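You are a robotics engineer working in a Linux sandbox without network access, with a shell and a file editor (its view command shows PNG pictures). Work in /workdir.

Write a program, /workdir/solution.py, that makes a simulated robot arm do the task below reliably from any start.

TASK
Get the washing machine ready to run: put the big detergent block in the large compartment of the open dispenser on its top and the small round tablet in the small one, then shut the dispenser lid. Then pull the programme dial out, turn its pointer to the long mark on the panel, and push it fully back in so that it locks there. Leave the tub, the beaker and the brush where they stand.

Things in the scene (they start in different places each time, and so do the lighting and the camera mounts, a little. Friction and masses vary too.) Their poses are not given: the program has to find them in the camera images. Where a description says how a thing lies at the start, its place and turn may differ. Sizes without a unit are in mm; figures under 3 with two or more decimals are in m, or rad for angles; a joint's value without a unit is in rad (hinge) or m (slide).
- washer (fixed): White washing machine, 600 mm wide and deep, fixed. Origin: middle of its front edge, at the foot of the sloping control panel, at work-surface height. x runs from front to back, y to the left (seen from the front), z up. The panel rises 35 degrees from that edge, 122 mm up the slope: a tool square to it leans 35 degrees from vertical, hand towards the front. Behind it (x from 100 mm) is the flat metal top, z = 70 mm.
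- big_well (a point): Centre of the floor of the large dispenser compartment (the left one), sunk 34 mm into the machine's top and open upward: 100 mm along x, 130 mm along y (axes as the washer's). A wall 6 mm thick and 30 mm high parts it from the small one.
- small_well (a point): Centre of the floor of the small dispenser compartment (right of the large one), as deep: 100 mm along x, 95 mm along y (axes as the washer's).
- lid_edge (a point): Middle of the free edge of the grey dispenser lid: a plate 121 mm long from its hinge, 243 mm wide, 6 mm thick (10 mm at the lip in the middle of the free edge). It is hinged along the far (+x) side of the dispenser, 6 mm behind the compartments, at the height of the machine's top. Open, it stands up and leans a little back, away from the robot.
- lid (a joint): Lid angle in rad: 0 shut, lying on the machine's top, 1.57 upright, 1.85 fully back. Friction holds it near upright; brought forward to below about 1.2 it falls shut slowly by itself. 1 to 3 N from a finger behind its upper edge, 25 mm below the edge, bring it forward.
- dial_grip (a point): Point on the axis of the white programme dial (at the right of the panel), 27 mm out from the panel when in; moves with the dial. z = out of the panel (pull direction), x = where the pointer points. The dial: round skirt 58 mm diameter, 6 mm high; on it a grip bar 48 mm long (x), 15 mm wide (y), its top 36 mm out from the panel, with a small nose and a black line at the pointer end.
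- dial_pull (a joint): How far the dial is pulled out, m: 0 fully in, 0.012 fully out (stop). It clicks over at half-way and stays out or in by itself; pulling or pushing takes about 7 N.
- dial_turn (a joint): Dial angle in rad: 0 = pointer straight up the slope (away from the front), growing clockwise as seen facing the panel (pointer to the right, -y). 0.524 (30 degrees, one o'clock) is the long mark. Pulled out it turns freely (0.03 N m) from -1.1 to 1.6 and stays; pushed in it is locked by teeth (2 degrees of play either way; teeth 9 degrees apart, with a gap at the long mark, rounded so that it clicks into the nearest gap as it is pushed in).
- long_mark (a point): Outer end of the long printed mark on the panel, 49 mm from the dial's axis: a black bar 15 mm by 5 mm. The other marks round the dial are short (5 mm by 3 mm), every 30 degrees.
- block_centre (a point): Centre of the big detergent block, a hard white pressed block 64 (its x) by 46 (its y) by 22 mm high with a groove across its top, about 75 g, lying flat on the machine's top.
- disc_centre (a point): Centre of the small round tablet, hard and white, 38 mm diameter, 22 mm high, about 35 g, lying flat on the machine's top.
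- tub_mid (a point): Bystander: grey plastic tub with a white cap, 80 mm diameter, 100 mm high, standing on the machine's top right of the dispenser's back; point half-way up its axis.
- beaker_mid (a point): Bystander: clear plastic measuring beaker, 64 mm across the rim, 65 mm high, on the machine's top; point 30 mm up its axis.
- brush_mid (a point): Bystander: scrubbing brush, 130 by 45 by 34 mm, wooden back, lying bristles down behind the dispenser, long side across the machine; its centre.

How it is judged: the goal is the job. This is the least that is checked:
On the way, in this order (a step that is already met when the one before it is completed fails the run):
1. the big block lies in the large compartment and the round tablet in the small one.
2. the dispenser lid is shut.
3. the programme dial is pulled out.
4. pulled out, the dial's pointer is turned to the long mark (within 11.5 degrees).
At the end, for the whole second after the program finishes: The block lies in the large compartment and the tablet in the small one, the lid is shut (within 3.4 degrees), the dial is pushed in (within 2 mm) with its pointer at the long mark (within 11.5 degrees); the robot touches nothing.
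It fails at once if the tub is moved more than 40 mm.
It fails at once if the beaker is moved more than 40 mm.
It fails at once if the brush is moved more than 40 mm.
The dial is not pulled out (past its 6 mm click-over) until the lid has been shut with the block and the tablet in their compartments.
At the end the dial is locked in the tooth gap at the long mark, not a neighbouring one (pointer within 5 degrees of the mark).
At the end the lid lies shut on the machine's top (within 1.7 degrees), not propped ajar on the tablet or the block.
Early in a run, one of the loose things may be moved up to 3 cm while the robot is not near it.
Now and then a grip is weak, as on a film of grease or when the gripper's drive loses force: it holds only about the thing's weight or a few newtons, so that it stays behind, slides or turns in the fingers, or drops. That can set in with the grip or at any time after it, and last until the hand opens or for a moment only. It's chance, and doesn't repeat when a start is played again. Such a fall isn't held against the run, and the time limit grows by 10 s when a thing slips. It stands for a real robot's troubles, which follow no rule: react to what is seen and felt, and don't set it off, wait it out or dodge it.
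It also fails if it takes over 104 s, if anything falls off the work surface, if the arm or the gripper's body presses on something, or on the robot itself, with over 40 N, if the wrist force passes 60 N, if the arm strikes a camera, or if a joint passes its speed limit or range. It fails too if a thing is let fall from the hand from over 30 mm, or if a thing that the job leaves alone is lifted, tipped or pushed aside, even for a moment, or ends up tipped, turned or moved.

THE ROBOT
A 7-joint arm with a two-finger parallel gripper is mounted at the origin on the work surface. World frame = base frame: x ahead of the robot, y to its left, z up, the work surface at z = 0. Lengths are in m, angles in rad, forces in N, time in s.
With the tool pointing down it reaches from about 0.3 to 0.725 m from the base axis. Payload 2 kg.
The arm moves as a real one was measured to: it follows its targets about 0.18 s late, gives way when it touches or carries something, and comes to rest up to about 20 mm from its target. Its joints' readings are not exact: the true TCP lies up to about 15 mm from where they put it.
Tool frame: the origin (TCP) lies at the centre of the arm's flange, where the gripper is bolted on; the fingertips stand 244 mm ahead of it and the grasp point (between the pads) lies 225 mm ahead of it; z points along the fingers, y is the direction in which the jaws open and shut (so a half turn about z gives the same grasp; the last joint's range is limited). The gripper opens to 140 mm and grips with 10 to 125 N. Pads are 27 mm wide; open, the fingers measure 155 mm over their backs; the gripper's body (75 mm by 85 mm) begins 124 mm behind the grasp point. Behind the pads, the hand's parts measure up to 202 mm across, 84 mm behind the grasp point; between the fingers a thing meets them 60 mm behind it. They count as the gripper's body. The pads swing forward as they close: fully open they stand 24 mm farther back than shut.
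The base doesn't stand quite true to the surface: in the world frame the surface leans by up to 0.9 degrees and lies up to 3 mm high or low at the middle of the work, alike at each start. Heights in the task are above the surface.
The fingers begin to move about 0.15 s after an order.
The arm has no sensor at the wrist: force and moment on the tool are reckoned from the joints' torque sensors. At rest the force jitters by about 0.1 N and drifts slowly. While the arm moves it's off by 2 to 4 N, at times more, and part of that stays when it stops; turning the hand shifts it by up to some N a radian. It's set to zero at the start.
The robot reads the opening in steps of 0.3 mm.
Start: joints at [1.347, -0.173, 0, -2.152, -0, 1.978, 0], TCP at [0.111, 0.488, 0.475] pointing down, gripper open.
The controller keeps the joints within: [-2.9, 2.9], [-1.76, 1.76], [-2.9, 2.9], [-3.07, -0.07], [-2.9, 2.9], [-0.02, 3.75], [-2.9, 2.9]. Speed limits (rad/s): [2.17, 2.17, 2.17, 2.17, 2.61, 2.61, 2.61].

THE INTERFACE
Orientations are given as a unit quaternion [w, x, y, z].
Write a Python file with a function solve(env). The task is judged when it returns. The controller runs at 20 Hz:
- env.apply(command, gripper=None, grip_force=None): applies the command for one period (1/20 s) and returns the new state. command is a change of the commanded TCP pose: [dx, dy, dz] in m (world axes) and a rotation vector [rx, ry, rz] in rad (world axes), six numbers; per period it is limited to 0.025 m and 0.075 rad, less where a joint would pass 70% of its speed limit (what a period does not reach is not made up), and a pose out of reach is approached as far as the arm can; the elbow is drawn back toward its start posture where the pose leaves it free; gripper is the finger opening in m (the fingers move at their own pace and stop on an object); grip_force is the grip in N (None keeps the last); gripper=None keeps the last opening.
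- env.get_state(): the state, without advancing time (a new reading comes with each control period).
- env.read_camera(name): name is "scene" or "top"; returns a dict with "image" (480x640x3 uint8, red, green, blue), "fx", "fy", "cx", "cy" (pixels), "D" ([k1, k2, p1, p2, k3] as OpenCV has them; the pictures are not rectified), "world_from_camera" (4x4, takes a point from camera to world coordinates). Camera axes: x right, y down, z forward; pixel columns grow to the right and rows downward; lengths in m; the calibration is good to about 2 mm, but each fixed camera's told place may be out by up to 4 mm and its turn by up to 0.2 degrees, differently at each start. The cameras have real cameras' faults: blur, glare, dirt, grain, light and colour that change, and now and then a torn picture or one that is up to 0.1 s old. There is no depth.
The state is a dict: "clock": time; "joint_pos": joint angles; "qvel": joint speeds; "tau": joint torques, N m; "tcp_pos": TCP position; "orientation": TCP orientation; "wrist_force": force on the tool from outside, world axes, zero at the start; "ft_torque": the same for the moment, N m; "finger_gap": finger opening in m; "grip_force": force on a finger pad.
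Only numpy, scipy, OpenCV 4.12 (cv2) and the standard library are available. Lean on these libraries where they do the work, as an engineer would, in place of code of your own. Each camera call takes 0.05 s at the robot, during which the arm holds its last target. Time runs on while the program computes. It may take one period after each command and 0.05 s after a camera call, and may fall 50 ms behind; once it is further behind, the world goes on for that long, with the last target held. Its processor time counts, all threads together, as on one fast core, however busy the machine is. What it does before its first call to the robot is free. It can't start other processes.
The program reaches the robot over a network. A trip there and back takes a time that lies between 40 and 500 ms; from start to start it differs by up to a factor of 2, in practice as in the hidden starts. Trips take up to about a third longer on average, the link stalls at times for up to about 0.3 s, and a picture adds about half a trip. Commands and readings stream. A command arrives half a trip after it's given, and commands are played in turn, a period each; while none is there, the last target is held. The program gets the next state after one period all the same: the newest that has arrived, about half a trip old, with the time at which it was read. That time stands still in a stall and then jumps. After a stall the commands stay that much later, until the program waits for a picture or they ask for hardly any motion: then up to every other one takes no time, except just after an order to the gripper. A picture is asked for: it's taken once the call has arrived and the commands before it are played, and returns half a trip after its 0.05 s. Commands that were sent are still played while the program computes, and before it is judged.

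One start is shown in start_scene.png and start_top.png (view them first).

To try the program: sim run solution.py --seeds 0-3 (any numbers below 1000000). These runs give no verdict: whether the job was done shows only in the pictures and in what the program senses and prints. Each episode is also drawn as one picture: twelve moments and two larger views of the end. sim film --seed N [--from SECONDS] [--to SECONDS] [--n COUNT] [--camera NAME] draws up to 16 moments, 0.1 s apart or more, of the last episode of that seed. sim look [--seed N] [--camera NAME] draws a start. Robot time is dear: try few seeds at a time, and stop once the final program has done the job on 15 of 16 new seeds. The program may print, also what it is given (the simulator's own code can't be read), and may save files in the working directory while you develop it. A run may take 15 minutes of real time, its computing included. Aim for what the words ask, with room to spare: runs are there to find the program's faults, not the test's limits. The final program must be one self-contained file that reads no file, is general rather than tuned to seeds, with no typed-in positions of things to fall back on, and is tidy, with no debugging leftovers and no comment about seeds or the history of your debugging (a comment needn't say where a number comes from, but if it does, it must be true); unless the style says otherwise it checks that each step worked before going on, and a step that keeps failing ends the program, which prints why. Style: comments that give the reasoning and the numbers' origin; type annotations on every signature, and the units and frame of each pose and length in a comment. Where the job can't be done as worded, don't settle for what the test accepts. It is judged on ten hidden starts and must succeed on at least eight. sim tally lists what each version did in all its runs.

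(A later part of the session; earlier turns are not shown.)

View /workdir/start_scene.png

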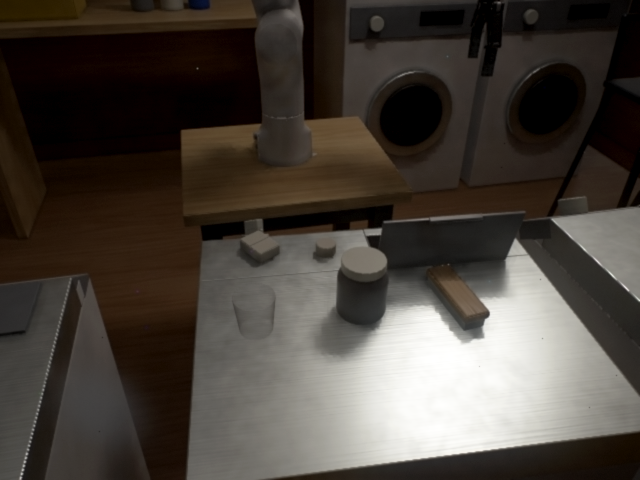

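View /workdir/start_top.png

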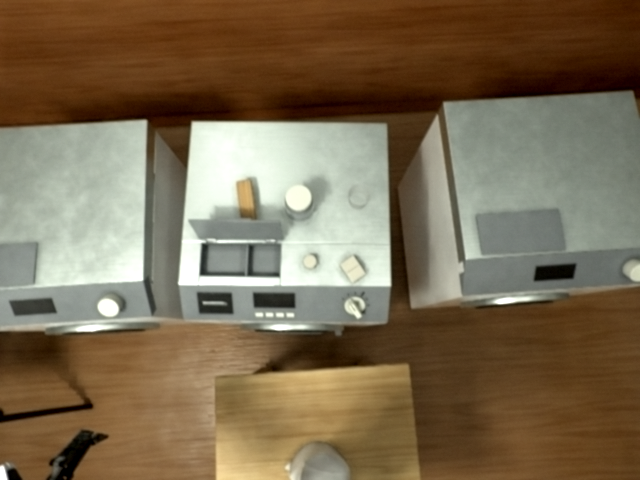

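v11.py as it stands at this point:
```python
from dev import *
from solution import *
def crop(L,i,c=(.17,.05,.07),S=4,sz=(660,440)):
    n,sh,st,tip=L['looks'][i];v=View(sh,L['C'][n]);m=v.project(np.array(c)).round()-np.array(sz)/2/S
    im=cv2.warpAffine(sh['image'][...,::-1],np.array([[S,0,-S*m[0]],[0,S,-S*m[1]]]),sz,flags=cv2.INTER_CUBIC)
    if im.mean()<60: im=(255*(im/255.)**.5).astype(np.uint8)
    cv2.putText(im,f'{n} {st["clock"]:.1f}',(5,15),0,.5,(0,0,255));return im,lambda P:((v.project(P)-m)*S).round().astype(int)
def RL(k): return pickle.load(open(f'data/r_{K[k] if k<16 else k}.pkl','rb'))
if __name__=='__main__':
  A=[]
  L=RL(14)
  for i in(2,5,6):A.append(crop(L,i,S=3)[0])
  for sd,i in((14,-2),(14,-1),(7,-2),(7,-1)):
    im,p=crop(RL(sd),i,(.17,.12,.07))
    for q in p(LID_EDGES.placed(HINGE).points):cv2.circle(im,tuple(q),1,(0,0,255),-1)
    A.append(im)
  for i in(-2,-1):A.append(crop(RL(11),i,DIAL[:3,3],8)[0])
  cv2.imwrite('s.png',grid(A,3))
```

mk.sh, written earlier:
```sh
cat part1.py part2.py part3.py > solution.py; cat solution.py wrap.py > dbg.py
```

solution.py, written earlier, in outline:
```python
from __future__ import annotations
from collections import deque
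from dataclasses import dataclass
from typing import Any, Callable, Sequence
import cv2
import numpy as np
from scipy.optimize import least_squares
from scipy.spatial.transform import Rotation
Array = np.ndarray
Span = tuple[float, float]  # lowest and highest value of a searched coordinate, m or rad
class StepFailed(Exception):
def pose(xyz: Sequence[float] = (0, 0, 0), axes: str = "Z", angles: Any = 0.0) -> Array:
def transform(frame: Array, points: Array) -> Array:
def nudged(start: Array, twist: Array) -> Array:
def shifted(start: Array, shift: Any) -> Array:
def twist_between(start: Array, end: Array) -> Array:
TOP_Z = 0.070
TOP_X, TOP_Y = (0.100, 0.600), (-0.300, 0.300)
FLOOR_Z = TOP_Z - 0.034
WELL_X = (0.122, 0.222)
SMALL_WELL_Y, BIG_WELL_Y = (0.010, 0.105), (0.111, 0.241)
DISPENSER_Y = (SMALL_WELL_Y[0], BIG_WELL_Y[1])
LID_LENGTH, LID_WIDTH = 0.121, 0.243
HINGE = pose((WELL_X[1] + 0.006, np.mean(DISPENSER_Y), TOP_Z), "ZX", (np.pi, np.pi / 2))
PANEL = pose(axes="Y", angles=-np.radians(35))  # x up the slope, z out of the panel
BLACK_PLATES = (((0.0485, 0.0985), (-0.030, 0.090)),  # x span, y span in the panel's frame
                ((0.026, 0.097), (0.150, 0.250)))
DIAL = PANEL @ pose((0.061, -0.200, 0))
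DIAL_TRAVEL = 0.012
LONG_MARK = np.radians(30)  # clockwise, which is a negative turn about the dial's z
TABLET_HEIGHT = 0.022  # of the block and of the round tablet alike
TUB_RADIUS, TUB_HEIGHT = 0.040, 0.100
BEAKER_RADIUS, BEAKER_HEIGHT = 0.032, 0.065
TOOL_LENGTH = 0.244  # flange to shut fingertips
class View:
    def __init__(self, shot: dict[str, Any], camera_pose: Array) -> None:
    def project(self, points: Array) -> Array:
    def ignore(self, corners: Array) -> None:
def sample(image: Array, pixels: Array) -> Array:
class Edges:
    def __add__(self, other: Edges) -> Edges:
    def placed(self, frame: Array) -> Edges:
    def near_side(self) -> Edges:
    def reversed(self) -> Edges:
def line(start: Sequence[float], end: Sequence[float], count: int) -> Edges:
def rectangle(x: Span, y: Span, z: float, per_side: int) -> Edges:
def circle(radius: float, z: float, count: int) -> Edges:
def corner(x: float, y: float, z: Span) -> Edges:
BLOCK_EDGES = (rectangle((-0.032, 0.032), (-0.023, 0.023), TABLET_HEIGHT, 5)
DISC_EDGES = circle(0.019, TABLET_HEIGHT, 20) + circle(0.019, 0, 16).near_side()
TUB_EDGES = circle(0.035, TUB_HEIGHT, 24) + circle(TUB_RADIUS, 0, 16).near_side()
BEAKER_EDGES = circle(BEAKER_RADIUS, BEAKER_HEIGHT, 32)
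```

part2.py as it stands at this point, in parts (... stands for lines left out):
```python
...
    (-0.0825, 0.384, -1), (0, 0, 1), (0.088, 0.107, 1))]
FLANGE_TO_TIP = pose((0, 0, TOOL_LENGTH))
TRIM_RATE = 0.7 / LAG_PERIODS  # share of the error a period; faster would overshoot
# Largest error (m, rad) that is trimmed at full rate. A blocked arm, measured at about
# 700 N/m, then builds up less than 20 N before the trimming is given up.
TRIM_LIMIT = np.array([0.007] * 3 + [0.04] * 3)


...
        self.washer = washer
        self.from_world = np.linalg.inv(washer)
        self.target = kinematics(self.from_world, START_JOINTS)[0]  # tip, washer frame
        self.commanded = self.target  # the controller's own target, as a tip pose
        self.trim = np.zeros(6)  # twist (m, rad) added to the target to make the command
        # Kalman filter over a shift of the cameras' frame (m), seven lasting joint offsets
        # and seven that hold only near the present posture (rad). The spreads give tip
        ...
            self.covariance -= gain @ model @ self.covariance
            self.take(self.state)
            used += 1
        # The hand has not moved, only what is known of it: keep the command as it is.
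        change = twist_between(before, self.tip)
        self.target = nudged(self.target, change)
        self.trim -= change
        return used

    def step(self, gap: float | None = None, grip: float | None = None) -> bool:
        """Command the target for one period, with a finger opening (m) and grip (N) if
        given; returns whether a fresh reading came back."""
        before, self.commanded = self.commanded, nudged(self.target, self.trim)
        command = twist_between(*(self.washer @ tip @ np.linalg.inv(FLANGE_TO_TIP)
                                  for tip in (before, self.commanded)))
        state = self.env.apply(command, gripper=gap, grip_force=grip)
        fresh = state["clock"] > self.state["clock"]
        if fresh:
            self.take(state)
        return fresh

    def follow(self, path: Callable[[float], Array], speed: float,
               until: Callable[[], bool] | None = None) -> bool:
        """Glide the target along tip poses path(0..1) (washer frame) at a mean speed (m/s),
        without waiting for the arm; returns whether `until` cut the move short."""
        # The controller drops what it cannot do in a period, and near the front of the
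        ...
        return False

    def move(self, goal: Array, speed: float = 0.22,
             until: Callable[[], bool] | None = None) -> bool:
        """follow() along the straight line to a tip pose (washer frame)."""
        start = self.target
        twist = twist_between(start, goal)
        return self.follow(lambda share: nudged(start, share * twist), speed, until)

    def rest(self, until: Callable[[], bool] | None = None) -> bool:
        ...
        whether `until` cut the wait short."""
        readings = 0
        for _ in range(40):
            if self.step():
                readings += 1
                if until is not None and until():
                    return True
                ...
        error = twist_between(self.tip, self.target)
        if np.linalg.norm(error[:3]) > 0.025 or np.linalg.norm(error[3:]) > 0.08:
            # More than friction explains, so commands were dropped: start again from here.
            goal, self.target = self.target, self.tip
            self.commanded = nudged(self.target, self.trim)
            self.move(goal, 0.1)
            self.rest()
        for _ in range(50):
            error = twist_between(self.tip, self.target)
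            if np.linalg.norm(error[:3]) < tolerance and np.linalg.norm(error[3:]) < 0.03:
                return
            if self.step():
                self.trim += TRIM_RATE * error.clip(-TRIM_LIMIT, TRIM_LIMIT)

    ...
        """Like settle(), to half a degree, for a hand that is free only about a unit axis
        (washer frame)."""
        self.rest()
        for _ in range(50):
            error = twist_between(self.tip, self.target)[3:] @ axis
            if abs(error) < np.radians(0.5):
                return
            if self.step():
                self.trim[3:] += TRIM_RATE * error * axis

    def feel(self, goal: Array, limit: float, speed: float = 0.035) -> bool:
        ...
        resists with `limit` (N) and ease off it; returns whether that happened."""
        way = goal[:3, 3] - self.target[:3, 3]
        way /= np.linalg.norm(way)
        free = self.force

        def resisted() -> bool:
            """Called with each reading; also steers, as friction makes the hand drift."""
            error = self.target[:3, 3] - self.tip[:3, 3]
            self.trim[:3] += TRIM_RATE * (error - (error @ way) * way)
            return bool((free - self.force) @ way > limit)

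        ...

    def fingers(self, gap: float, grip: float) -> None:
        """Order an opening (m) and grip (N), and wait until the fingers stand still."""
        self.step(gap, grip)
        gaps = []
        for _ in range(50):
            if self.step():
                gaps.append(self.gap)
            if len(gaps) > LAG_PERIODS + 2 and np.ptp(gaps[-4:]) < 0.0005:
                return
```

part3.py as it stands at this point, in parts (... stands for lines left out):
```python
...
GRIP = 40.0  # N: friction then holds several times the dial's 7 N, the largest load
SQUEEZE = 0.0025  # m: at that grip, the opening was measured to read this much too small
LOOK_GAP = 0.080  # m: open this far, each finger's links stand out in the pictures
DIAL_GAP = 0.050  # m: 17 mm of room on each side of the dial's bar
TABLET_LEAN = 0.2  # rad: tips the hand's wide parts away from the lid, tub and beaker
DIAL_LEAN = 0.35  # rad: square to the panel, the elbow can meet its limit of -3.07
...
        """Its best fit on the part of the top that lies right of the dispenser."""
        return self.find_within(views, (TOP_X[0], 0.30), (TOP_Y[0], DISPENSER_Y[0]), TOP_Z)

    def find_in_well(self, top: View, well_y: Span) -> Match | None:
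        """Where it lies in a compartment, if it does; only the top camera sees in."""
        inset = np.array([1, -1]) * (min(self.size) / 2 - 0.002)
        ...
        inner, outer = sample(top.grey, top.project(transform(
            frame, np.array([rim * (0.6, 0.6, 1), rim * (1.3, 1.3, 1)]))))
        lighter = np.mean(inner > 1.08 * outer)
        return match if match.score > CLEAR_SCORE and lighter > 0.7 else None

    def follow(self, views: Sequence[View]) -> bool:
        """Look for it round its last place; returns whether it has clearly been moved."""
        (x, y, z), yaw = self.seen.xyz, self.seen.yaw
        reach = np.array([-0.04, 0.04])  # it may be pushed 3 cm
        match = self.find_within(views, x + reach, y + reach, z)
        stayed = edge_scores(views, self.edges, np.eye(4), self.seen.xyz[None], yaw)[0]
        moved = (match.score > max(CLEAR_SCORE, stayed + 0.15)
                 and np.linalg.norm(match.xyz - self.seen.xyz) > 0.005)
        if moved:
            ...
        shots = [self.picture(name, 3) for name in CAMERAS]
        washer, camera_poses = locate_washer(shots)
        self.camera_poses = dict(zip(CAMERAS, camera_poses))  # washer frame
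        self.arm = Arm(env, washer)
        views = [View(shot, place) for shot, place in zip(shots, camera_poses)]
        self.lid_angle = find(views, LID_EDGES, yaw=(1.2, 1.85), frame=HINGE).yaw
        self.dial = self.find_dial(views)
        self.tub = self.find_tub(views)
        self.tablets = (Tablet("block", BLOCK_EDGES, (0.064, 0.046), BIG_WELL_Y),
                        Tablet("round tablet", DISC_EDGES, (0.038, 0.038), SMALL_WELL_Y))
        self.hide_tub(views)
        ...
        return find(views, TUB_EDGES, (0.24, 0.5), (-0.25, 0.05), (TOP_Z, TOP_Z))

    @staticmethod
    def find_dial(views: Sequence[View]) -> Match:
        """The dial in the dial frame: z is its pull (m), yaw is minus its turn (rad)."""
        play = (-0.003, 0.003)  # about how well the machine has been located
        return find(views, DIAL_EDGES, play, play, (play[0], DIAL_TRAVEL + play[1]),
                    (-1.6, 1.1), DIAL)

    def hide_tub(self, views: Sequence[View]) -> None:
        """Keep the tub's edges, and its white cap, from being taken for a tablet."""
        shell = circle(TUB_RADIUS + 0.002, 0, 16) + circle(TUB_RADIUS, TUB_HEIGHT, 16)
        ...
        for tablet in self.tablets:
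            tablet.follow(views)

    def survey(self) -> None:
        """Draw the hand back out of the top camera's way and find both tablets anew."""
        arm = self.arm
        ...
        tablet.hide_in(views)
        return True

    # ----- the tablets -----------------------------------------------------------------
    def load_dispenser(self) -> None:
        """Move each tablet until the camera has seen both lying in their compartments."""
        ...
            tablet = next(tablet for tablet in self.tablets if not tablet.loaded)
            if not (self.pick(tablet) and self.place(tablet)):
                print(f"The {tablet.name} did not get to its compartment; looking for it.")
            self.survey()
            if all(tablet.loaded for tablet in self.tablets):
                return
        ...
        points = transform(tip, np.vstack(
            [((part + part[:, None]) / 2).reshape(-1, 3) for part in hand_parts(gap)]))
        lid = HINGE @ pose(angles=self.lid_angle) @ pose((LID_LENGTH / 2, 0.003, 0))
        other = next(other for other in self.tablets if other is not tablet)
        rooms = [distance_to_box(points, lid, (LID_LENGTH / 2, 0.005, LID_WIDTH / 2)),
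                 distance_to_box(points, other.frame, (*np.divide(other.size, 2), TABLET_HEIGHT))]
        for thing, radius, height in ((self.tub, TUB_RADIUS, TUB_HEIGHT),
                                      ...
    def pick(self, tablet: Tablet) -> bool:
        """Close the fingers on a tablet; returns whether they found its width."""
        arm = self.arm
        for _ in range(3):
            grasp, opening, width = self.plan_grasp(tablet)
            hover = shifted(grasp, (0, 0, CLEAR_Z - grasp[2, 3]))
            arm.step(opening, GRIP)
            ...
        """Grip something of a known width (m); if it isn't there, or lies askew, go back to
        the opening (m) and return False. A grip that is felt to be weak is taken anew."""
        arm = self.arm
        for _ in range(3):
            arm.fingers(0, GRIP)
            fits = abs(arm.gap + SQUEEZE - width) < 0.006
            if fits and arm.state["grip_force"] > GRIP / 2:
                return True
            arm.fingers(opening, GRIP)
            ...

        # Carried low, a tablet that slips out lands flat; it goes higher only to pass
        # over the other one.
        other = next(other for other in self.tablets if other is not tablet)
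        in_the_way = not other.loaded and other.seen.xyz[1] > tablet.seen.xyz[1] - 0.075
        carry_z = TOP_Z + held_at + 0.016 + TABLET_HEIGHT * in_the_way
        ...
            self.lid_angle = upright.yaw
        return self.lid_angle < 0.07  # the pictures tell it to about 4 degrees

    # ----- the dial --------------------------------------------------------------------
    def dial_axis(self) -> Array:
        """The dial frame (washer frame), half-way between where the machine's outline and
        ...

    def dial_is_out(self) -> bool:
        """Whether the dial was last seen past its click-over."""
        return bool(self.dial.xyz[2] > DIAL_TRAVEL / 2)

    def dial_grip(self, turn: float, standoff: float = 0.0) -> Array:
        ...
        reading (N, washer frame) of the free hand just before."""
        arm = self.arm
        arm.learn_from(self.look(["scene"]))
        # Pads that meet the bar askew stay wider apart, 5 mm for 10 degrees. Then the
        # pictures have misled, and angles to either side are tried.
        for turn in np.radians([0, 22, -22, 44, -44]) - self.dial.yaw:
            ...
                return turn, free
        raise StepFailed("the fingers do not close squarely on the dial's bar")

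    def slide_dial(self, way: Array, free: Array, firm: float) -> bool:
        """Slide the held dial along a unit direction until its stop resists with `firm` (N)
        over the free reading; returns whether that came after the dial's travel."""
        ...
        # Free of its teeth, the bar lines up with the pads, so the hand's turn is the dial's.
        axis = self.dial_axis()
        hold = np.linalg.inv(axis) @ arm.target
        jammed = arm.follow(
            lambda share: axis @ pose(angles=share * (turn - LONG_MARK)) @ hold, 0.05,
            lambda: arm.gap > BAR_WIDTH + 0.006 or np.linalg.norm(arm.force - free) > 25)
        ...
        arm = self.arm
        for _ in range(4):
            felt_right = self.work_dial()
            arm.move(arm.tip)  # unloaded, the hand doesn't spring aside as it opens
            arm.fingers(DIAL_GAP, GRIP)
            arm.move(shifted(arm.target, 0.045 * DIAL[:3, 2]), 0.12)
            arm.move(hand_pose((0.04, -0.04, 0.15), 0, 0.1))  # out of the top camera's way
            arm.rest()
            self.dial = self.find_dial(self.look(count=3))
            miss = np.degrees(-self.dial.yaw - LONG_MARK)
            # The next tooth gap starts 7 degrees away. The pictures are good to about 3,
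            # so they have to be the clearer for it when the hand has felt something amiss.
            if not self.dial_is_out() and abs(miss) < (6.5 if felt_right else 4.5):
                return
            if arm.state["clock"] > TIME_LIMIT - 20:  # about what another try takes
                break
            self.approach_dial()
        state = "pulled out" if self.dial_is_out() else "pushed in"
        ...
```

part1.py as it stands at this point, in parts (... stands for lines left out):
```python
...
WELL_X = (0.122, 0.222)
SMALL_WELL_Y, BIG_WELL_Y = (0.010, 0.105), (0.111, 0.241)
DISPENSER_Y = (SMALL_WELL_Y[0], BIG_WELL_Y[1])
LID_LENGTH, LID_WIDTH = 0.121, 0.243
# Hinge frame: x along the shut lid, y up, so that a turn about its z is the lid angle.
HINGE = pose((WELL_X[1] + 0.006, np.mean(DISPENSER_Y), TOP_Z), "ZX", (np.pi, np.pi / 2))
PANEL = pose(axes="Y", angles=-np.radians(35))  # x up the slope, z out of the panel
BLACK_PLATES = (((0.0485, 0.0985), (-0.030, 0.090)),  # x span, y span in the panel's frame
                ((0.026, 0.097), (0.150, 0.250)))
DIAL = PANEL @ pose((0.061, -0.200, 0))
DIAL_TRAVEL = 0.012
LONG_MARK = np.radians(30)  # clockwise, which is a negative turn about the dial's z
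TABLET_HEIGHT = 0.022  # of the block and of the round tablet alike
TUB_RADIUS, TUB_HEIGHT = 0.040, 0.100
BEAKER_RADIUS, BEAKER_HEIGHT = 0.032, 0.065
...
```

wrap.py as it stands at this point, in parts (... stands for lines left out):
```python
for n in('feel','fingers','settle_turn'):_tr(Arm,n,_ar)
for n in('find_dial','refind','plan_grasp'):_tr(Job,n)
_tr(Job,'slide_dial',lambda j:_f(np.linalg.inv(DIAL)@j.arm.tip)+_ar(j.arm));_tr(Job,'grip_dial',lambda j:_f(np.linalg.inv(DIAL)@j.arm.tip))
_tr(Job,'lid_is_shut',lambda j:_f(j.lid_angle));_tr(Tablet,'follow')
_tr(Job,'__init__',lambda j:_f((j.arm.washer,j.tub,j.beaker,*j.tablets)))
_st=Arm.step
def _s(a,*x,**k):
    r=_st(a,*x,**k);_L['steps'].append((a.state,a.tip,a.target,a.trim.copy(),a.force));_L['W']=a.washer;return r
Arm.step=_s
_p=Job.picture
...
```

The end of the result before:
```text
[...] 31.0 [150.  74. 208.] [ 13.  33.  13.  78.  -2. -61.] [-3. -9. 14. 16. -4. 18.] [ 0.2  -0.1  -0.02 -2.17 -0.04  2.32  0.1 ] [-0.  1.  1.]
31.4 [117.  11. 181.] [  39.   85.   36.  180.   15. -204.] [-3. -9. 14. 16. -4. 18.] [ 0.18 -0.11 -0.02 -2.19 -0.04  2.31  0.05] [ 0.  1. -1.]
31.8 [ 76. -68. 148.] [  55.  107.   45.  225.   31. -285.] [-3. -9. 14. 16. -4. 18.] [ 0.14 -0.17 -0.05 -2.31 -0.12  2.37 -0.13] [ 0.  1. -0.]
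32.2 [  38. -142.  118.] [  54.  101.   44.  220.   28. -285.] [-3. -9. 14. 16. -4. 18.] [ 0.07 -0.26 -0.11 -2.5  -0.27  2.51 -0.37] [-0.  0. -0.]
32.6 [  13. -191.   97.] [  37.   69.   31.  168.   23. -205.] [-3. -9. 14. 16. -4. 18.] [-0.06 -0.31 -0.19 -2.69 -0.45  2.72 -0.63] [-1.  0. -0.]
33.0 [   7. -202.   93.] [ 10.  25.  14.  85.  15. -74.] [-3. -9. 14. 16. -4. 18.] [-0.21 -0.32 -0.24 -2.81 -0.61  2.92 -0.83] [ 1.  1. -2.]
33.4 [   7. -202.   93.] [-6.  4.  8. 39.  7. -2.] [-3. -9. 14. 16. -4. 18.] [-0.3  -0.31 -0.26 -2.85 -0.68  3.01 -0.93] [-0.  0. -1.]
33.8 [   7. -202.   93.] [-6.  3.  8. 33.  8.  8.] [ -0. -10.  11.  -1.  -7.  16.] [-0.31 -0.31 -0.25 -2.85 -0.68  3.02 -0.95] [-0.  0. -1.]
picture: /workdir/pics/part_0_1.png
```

```bash
cd /workdir; export OMP_NUM_THREADS=1 OPENBLAS_NUM_THREADS=1; cat > ed.py <<'E'
class F:
    def __init__(s,p): s.p=p;s.s=open(p).read()
    def rep(s,a,b):
        assert s.s.count(a)==1,(s.s.count(a),a)
        s.s=s.s.replace(a,b)
    def btw(s,a,b,n):
        assert s.s.count(a)==1,(s.s.count(a),a)
        i=s.s.index(a);j=s.s.index(b,i);s.s=s.s[:i]+n+s.s[j:]
    def save(s): open(s.p,'w').write(s.s)
E
python3 - <<'E'
from ed import F
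f=F('part2.py')
f.btw("        self.commanded = self.target","        # Kalman","        self.sent = self.target  # commands are changes, so only the last target matters\n")
f.btw("        # The hand has not moved","        return used",'''        # The hand has not moved, only what is known of it, so nothing is commanded.
        self.target = self.sent = nudged(self.target, twist_between(before, self.tip))
''')
f.btw("        before, self.commanded =","        state = self.env.apply",'''        command = twist_between(*(self.washer @ tip @ np.linalg.inv(FLANGE_TO_TIP)
                                  for tip in (self.sent, self.target)))
        self.sent = self.target
''')
f.rep("    def follow(self, path",'''    def trim(self, error: Array) -> None:
        """Add a share of a twist (m, rad) to the next command, without moving the target."""
        self.sent = nudged(self.sent, -TRIM_RATE * error.clip(-TRIM_LIMIT, TRIM_LIMIT))

    def glide(self, path''')
f.rep("               until: Callable[[], bool] | None = None) -> bool:\n        \"\"\"Glide","              until: Callable[[], bool] | None = None) -> bool:\n        \"\"\"Glide")
f.rep('"""follow() along','"""glide() along');f.rep('self.follow(','self.glide(')
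f.btw("            goal, self.target = self.target","            self.move(goal, 0.1)","            goal = self.target\n            self.target = self.sent = self.tip\n")
f.rep('''        for _ in range(50):
            error = twist_between(self.tip, self.target)
''','''        free = self.force
        for _ in range(50):
            error = twist_between(self.tip, self.target)
''')
f.rep('''            if self.step():
                self.trim += TRIM_RATE * error.clip(-TRIM_LIMIT, TRIM_LIMIT)''','''            if np.linalg.norm(self.force - free) > 8:  # twice the sensing's error: not free
                return
            if self.step():
                self.trim(error)''')
f.rep("self.trim[3:] += TRIM_RATE * error * axis","self.trim(np.r_[0, 0, 0, error * axis])")
f.rep("self.trim[:3] += TRIM_RATE * (error - (error @ way) * way)","self.trim(np.r_[error - (error @ way) * way, 0, 0, 0])")
f.btw("# Largest error","TRIM_LIMIT =","# Largest error (m, rad) that is trimmed at full rate, so that trimming stays a slow creep.\n")
f.btw("        self.step(gap, grip)\n        gaps","            if len(gaps)",'''        gaps = []
        for period in range(50):
            # The least grip for the first 0.35 s softens the blow when the pads land.
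            if self.step(gap, 10.0 if period < 7 else grip):
                gaps.append(self.gap)
''')
f.rep("len(gaps) > LAG_PERIODS + 2","len(gaps) > LAG_PERIODS + 7")
f.save()

f=F('part3.py')
f.rep("DIAL_GAP = 0.050  # m: 17 mm of room on each side of the dial's bar","DIAL_GAP = 0.066  # m: wider than the dial, so the fingers pass its bar at any turn")
f.btw("    def find_in_well","        inset =",'''    def find_in_well(self, top: View, empty: View, well_y: Span) -> Match | None:
        """Where it lies in a compartment, if it does. Only the top camera sees in; `empty`
        is its view from the start, which tells a tablet from a lasting patch of light."""
''')
f.rep('''        return match if match.score > CLEAR_SCORE and lighter > 0.7 else None
''','''        new = match.score - self.score_at([empty], match) > 0.25
        return match if new and lighter > 0.7 else None

    def score_at(self, views: Sequence[View], place: Match) -> float:
        """How well the views show it at a place (washer frame)."""
        return float(edge_scores(views, self.edges, np.eye(4), place.xyz[None], place.yaw)[0])
''')
f.rep("(x, y, z), yaw = self.seen.xyz, self.seen.yaw","x, y, z = self.seen.xyz")
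f.rep('''        stayed = edge_scores(views, self.edges, np.eye(4), self.seen.xyz[None], yaw)[0]
''','''        stayed = self.score_at(views, self.seen)
''')
f.rep("        self.lid_angle = find(views, LID_EDGES, yaw=(1.2, 1.85), frame=HINGE).yaw\n","        self.empty_dispenser = views[0]\n        self.lid_angle = find(views, LID_EDGES, yaw=(np.pi / 2, LID_FULLY_BACK), frame=HINGE).yaw\n")
f.btw("    def survey","    # ----- the tablets",'''    def survey(self, handled: Tablet) -> None:
        """Draw the hand back out of the top camera's way and see what became of a tablet."""
        arm = self.arm
        arm.move(hand_pose((0.05, arm.target[1, 3], 0.16), 0, 0.25))
        arm.rest()
        other = self.other_than(handled)
        for count in (1, 3):
            views = self.look(count=count)
            self.hide_tub(views)
            if other.seen.xyz[2] >= TOP_Z:
                other.follow(views)
            other.hide_in(views)
            if self.refind(handled, views):
                return
        raise StepFailed(f"the {handled.name} is not lying flat on the top or in a compartment")

    def refind(self, tablet: Tablet, views: Sequence[View]) -> bool:
        """Look for a tablet wherever it may have been put or dropped."""
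        matches = [tablet.find_in_well(views[0], self.empty_dispenser, well_y)
                   for well_y in (SMALL_WELL_Y, BIG_WELL_Y)] + [tablet.find_on_top(views)]
        best = max(filter(None, matches), key=lambda match: match.score)
        # A faint match will do if it is just where the tablet was seen before.
        if best.score < CLEAR_SCORE and np.linalg.norm(best.xyz - tablet.seen.xyz) > 0.005:
            return False
        tablet.seen = best
        return True

    def other_than(self, tablet: Tablet) -> Tablet:
        """The round tablet for the block, and the other way round."""
        return next(other for other in self.tablets if other is not tablet)

''')
f.rep("self.survey()","self.survey(tablet)")
f.s=f.s.replace("        other = next(other for other in self.tablets if other is not tablet)\n","        other = self.other_than(tablet)\n")
f.btw("        for _ in range(3):\n            edge_x","    # ----- the dial",'''        above, z = TOP_Z + LID_LENGTH + 0.03, TOP_Z + LID_LENGTH - 0.03
        # Behind the lid however far back it leans: 42 mm allows for half a pad, the lean,
        # the lip and 10 mm of error.
        behind = hinge_x - LID_LENGTH * np.cos(LID_FULLY_BACK) + 0.042
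        # At the stroke's end the lid is at 0.85 rad, well past the 1.2 where it falls.
        stroke_end = hinge_x - (z - TOP_Z) / np.tan(0.85) + 0.02
        for _ in range(3):
            arm.step(0, GRIP)
            arm.move(hand_pose((hinge_x - 0.10, y, above), 0, lean))
            arm.move(hand_pose((behind, y, above), 0, lean))
            arm.rest()
            if not arm.feel(hand_pose((behind, y, z), 0, lean), 6.0, 0.07):
                free = arm.force
                arm.move(hand_pose((stroke_end, y, z), 0, lean), 0.08,
                         lambda: np.linalg.norm(arm.force - free) > 12)  # it needs 3 N
            self.rise(above)
            self.approach_dial()  # from there both cameras have a free view of the lid
            for _ in range(3):  # it may still be falling
                if self.lid_is_shut():
                    return
                arm.rest()
        raise StepFailed("the lid does not come to lie shut")

    def lid_is_shut(self) -> bool:
        """Whether the lid covers both tablets and its outline lies on the machine's top."""
        views = self.look()
        # The open dispenser's rim looks much like the shut lid, hence the first test.
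        covered = all(tablet.score_at(views[:1], tablet.seen) < tablet.seen.score / 2
                      for tablet in self.tablets)
        # The top's front edge runs just beyond the lid's and can add 0.1 rad to the fit.
        return covered and find(views, LID_EDGES, yaw=(0, 0.9), frame=HINGE).yaw < 0.15

''')
f.btw("        # Pads that meet the bar askew","    def slide_dial",'''        turn, tried = -self.dial.yaw, []
        for _ in range(4):
            arm.move(self.dial_grip(turn, 0.035))
            arm.settle(0.005)
            if arm.feel(self.dial_grip(turn), 6.0):
                arm.move(shifted(arm.target, 0.008 * DIAL[:3, 2]))
            arm.settle()
            free = arm.force
            if self.close_on(BAR_WIDTH, DIAL_GAP):
                return turn, free
            if self.gripped_width > BAR_WIDTH + 0.005:
                tried.append(turn)
                turn = self.turn_from_touch(tried)
            arm.move(shifted(arm.target, 0.03 * DIAL[:3, 2]))
        raise StepFailed("the fingers do not close squarely on the dial's bar")

    def turn_from_touch(self, tried: Sequence[float]) -> float:
        """The dial's turn (rad) after the pads met its bar askew at the last of the tried
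        turns. How far apart they stayed tells by how much; the pictures tell which way."""
        skews = np.radians(np.arange(0, 66, 5))
        # The bar's 48 mm length meets the pads, or the pads' 27 mm width meets the bar.
        widths = np.minimum(0.048 * np.sin(skews) + BAR_WIDTH * np.cos(skews),
                            0.027 * np.tan(skews) + BAR_WIDTH / np.cos(skews))
        skew = np.interp(self.gripped_width, widths, skews) + np.radians(4)  # play and give
        views = self.look()

        def merit(turn: float) -> float:
            """The pictures' support, less a point if it has failed or is past a stop."""
            failed = np.abs(np.subtract(tried, turn)).min() < 0.15
            return (self.find_dial(views, (turn, turn)).score
                    - failed - (not DIAL_RANGE[0] - 0.1 < turn < DIAL_RANGE[1] + 0.1))

        return max((tried[-1] - skew, tried[-1] + skew), key=merit)

''')
f.rep("            fits = abs(arm.gap + SQUEEZE - width) < 0.006\n","            self.gripped_width = arm.gap + SQUEEZE\n            fits = abs(self.gripped_width - width) < 0.006\n")
f.rep("        self.arm = Arm(env, washer)\n","        self.arm = Arm(env, washer)\n        self.gripped_width = 0.0  # m, of whatever the fingers last closed on\n")
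f.btw("    def find_dial","    def hide_tub",'''    def find_dial(views: Sequence[View], turns: Span = DIAL_RANGE) -> Match:
        """The dial in the dial frame: z is its pull (m), yaw is minus its turn (rad)."""
        play = (-0.003, 0.003)  # about how well the machine has been located
        return find(views, DIAL_EDGES, play, play, (play[0], DIAL_TRAVEL + play[1]),
                    (-turns[1], -turns[0]), DIAL)

''')
f.rep("        self.dial = self.find_dial(views)\n","        self.dial = self.find_dial(views)\n        self.dial_in_z = self.dial.xyz[2]  # m, dial frame: how it looks when pushed in\n")
f.rep("self.dial.xyz[2] > DIAL_TRAVEL / 2","self.dial.xyz[2] - self.dial_in_z / 2 > DIAL_TRAVEL / 2") if False else None
f.rep("        self.dial_in_z = self.dial.xyz[2]  # m, dial frame: how it looks when pushed in\n","")
f.rep("arm.follow(","arm.glide(")
f.rep("            arm.move(arm.tip)  # unloaded, the hand doesn't spring aside as it opens\n","")
f.btw("            self.dial = self.find_dial(self.look(count=3))","                return\n            if arm.state",'''            views = self.look(count=3)
            self.dial = self.find_dial(views)
            # With the top view washed out, the scene view alone cannot tell a turn from its
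            # mirror image. What the hand has felt then decides between the two.
            expected = self.find_dial(views, (LONG_MARK - 0.3, LONG_MARK + 0.3))
            if felt_right and expected.score > self.dial.score - 0.1:
                self.dial = expected
            miss = np.degrees(-self.dial.yaw - LONG_MARK)
            # The next tooth gap starts 7 degrees away. The pictures are good to about 3,
            # so they have to be the clearer for it when the hand has felt something amiss.
            if not self.dial_is_out() and abs(miss) < (6.5 if felt_right else 4.5):
''')
f.save()
f=F('part1.py')
f.rep("LID_LENGTH, LID_WIDTH = 0.121, 0.243\n","LID_LENGTH, LID_WIDTH = 0.121, 0.243\nLID_FULLY_BACK = 1.85  # rad\n")
f.rep("DIAL_TRAVEL = 0.012\n","DIAL_TRAVEL = 0.012\nDIAL_RANGE = (-1.1, 1.6)  # rad\n")
f.save()
f=F('wrap.py');f.rep("a.trim.copy()","np.zeros(6)");f.rep("_tr(Job,'lid_is_shut',lambda j:_f(j.lid_angle))","_tr(Job,'lid_is_shut')");f.save()
E
sh mk.sh; cat > v13.py <<'E'
from v11 import *
import solution as S
np.set_printoptions(suppress=True,linewidth=200,precision=1)
A=[]
for sd in(1,7,11,14):
    L=RL(sd)
    for i in(2,3,4,7):
        n,sh,st,tip=L['looks'][i]
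        if i==7 and sd==14: A.append(A[-1]*0);continue
        v=View(sh,L['C'][n]);d,sc=hand_shift(v,tip,st['finger_gap'])
        im,p=crop(L,i,tip[:3,3]-.07*tip[:3,2],4,(480,480))
        for q in hand_parts(st['finger_gap']): cv2.polylines(im,[cv2.convexHull((p(transform(tip,q))+(d*4).round()).astype(np.int32))],True,(0,0,255))
        A.append(im)
cv2.imwrite('t.png',grid(A,4))
E
python3 v13.py
```

View /workdir/t.png

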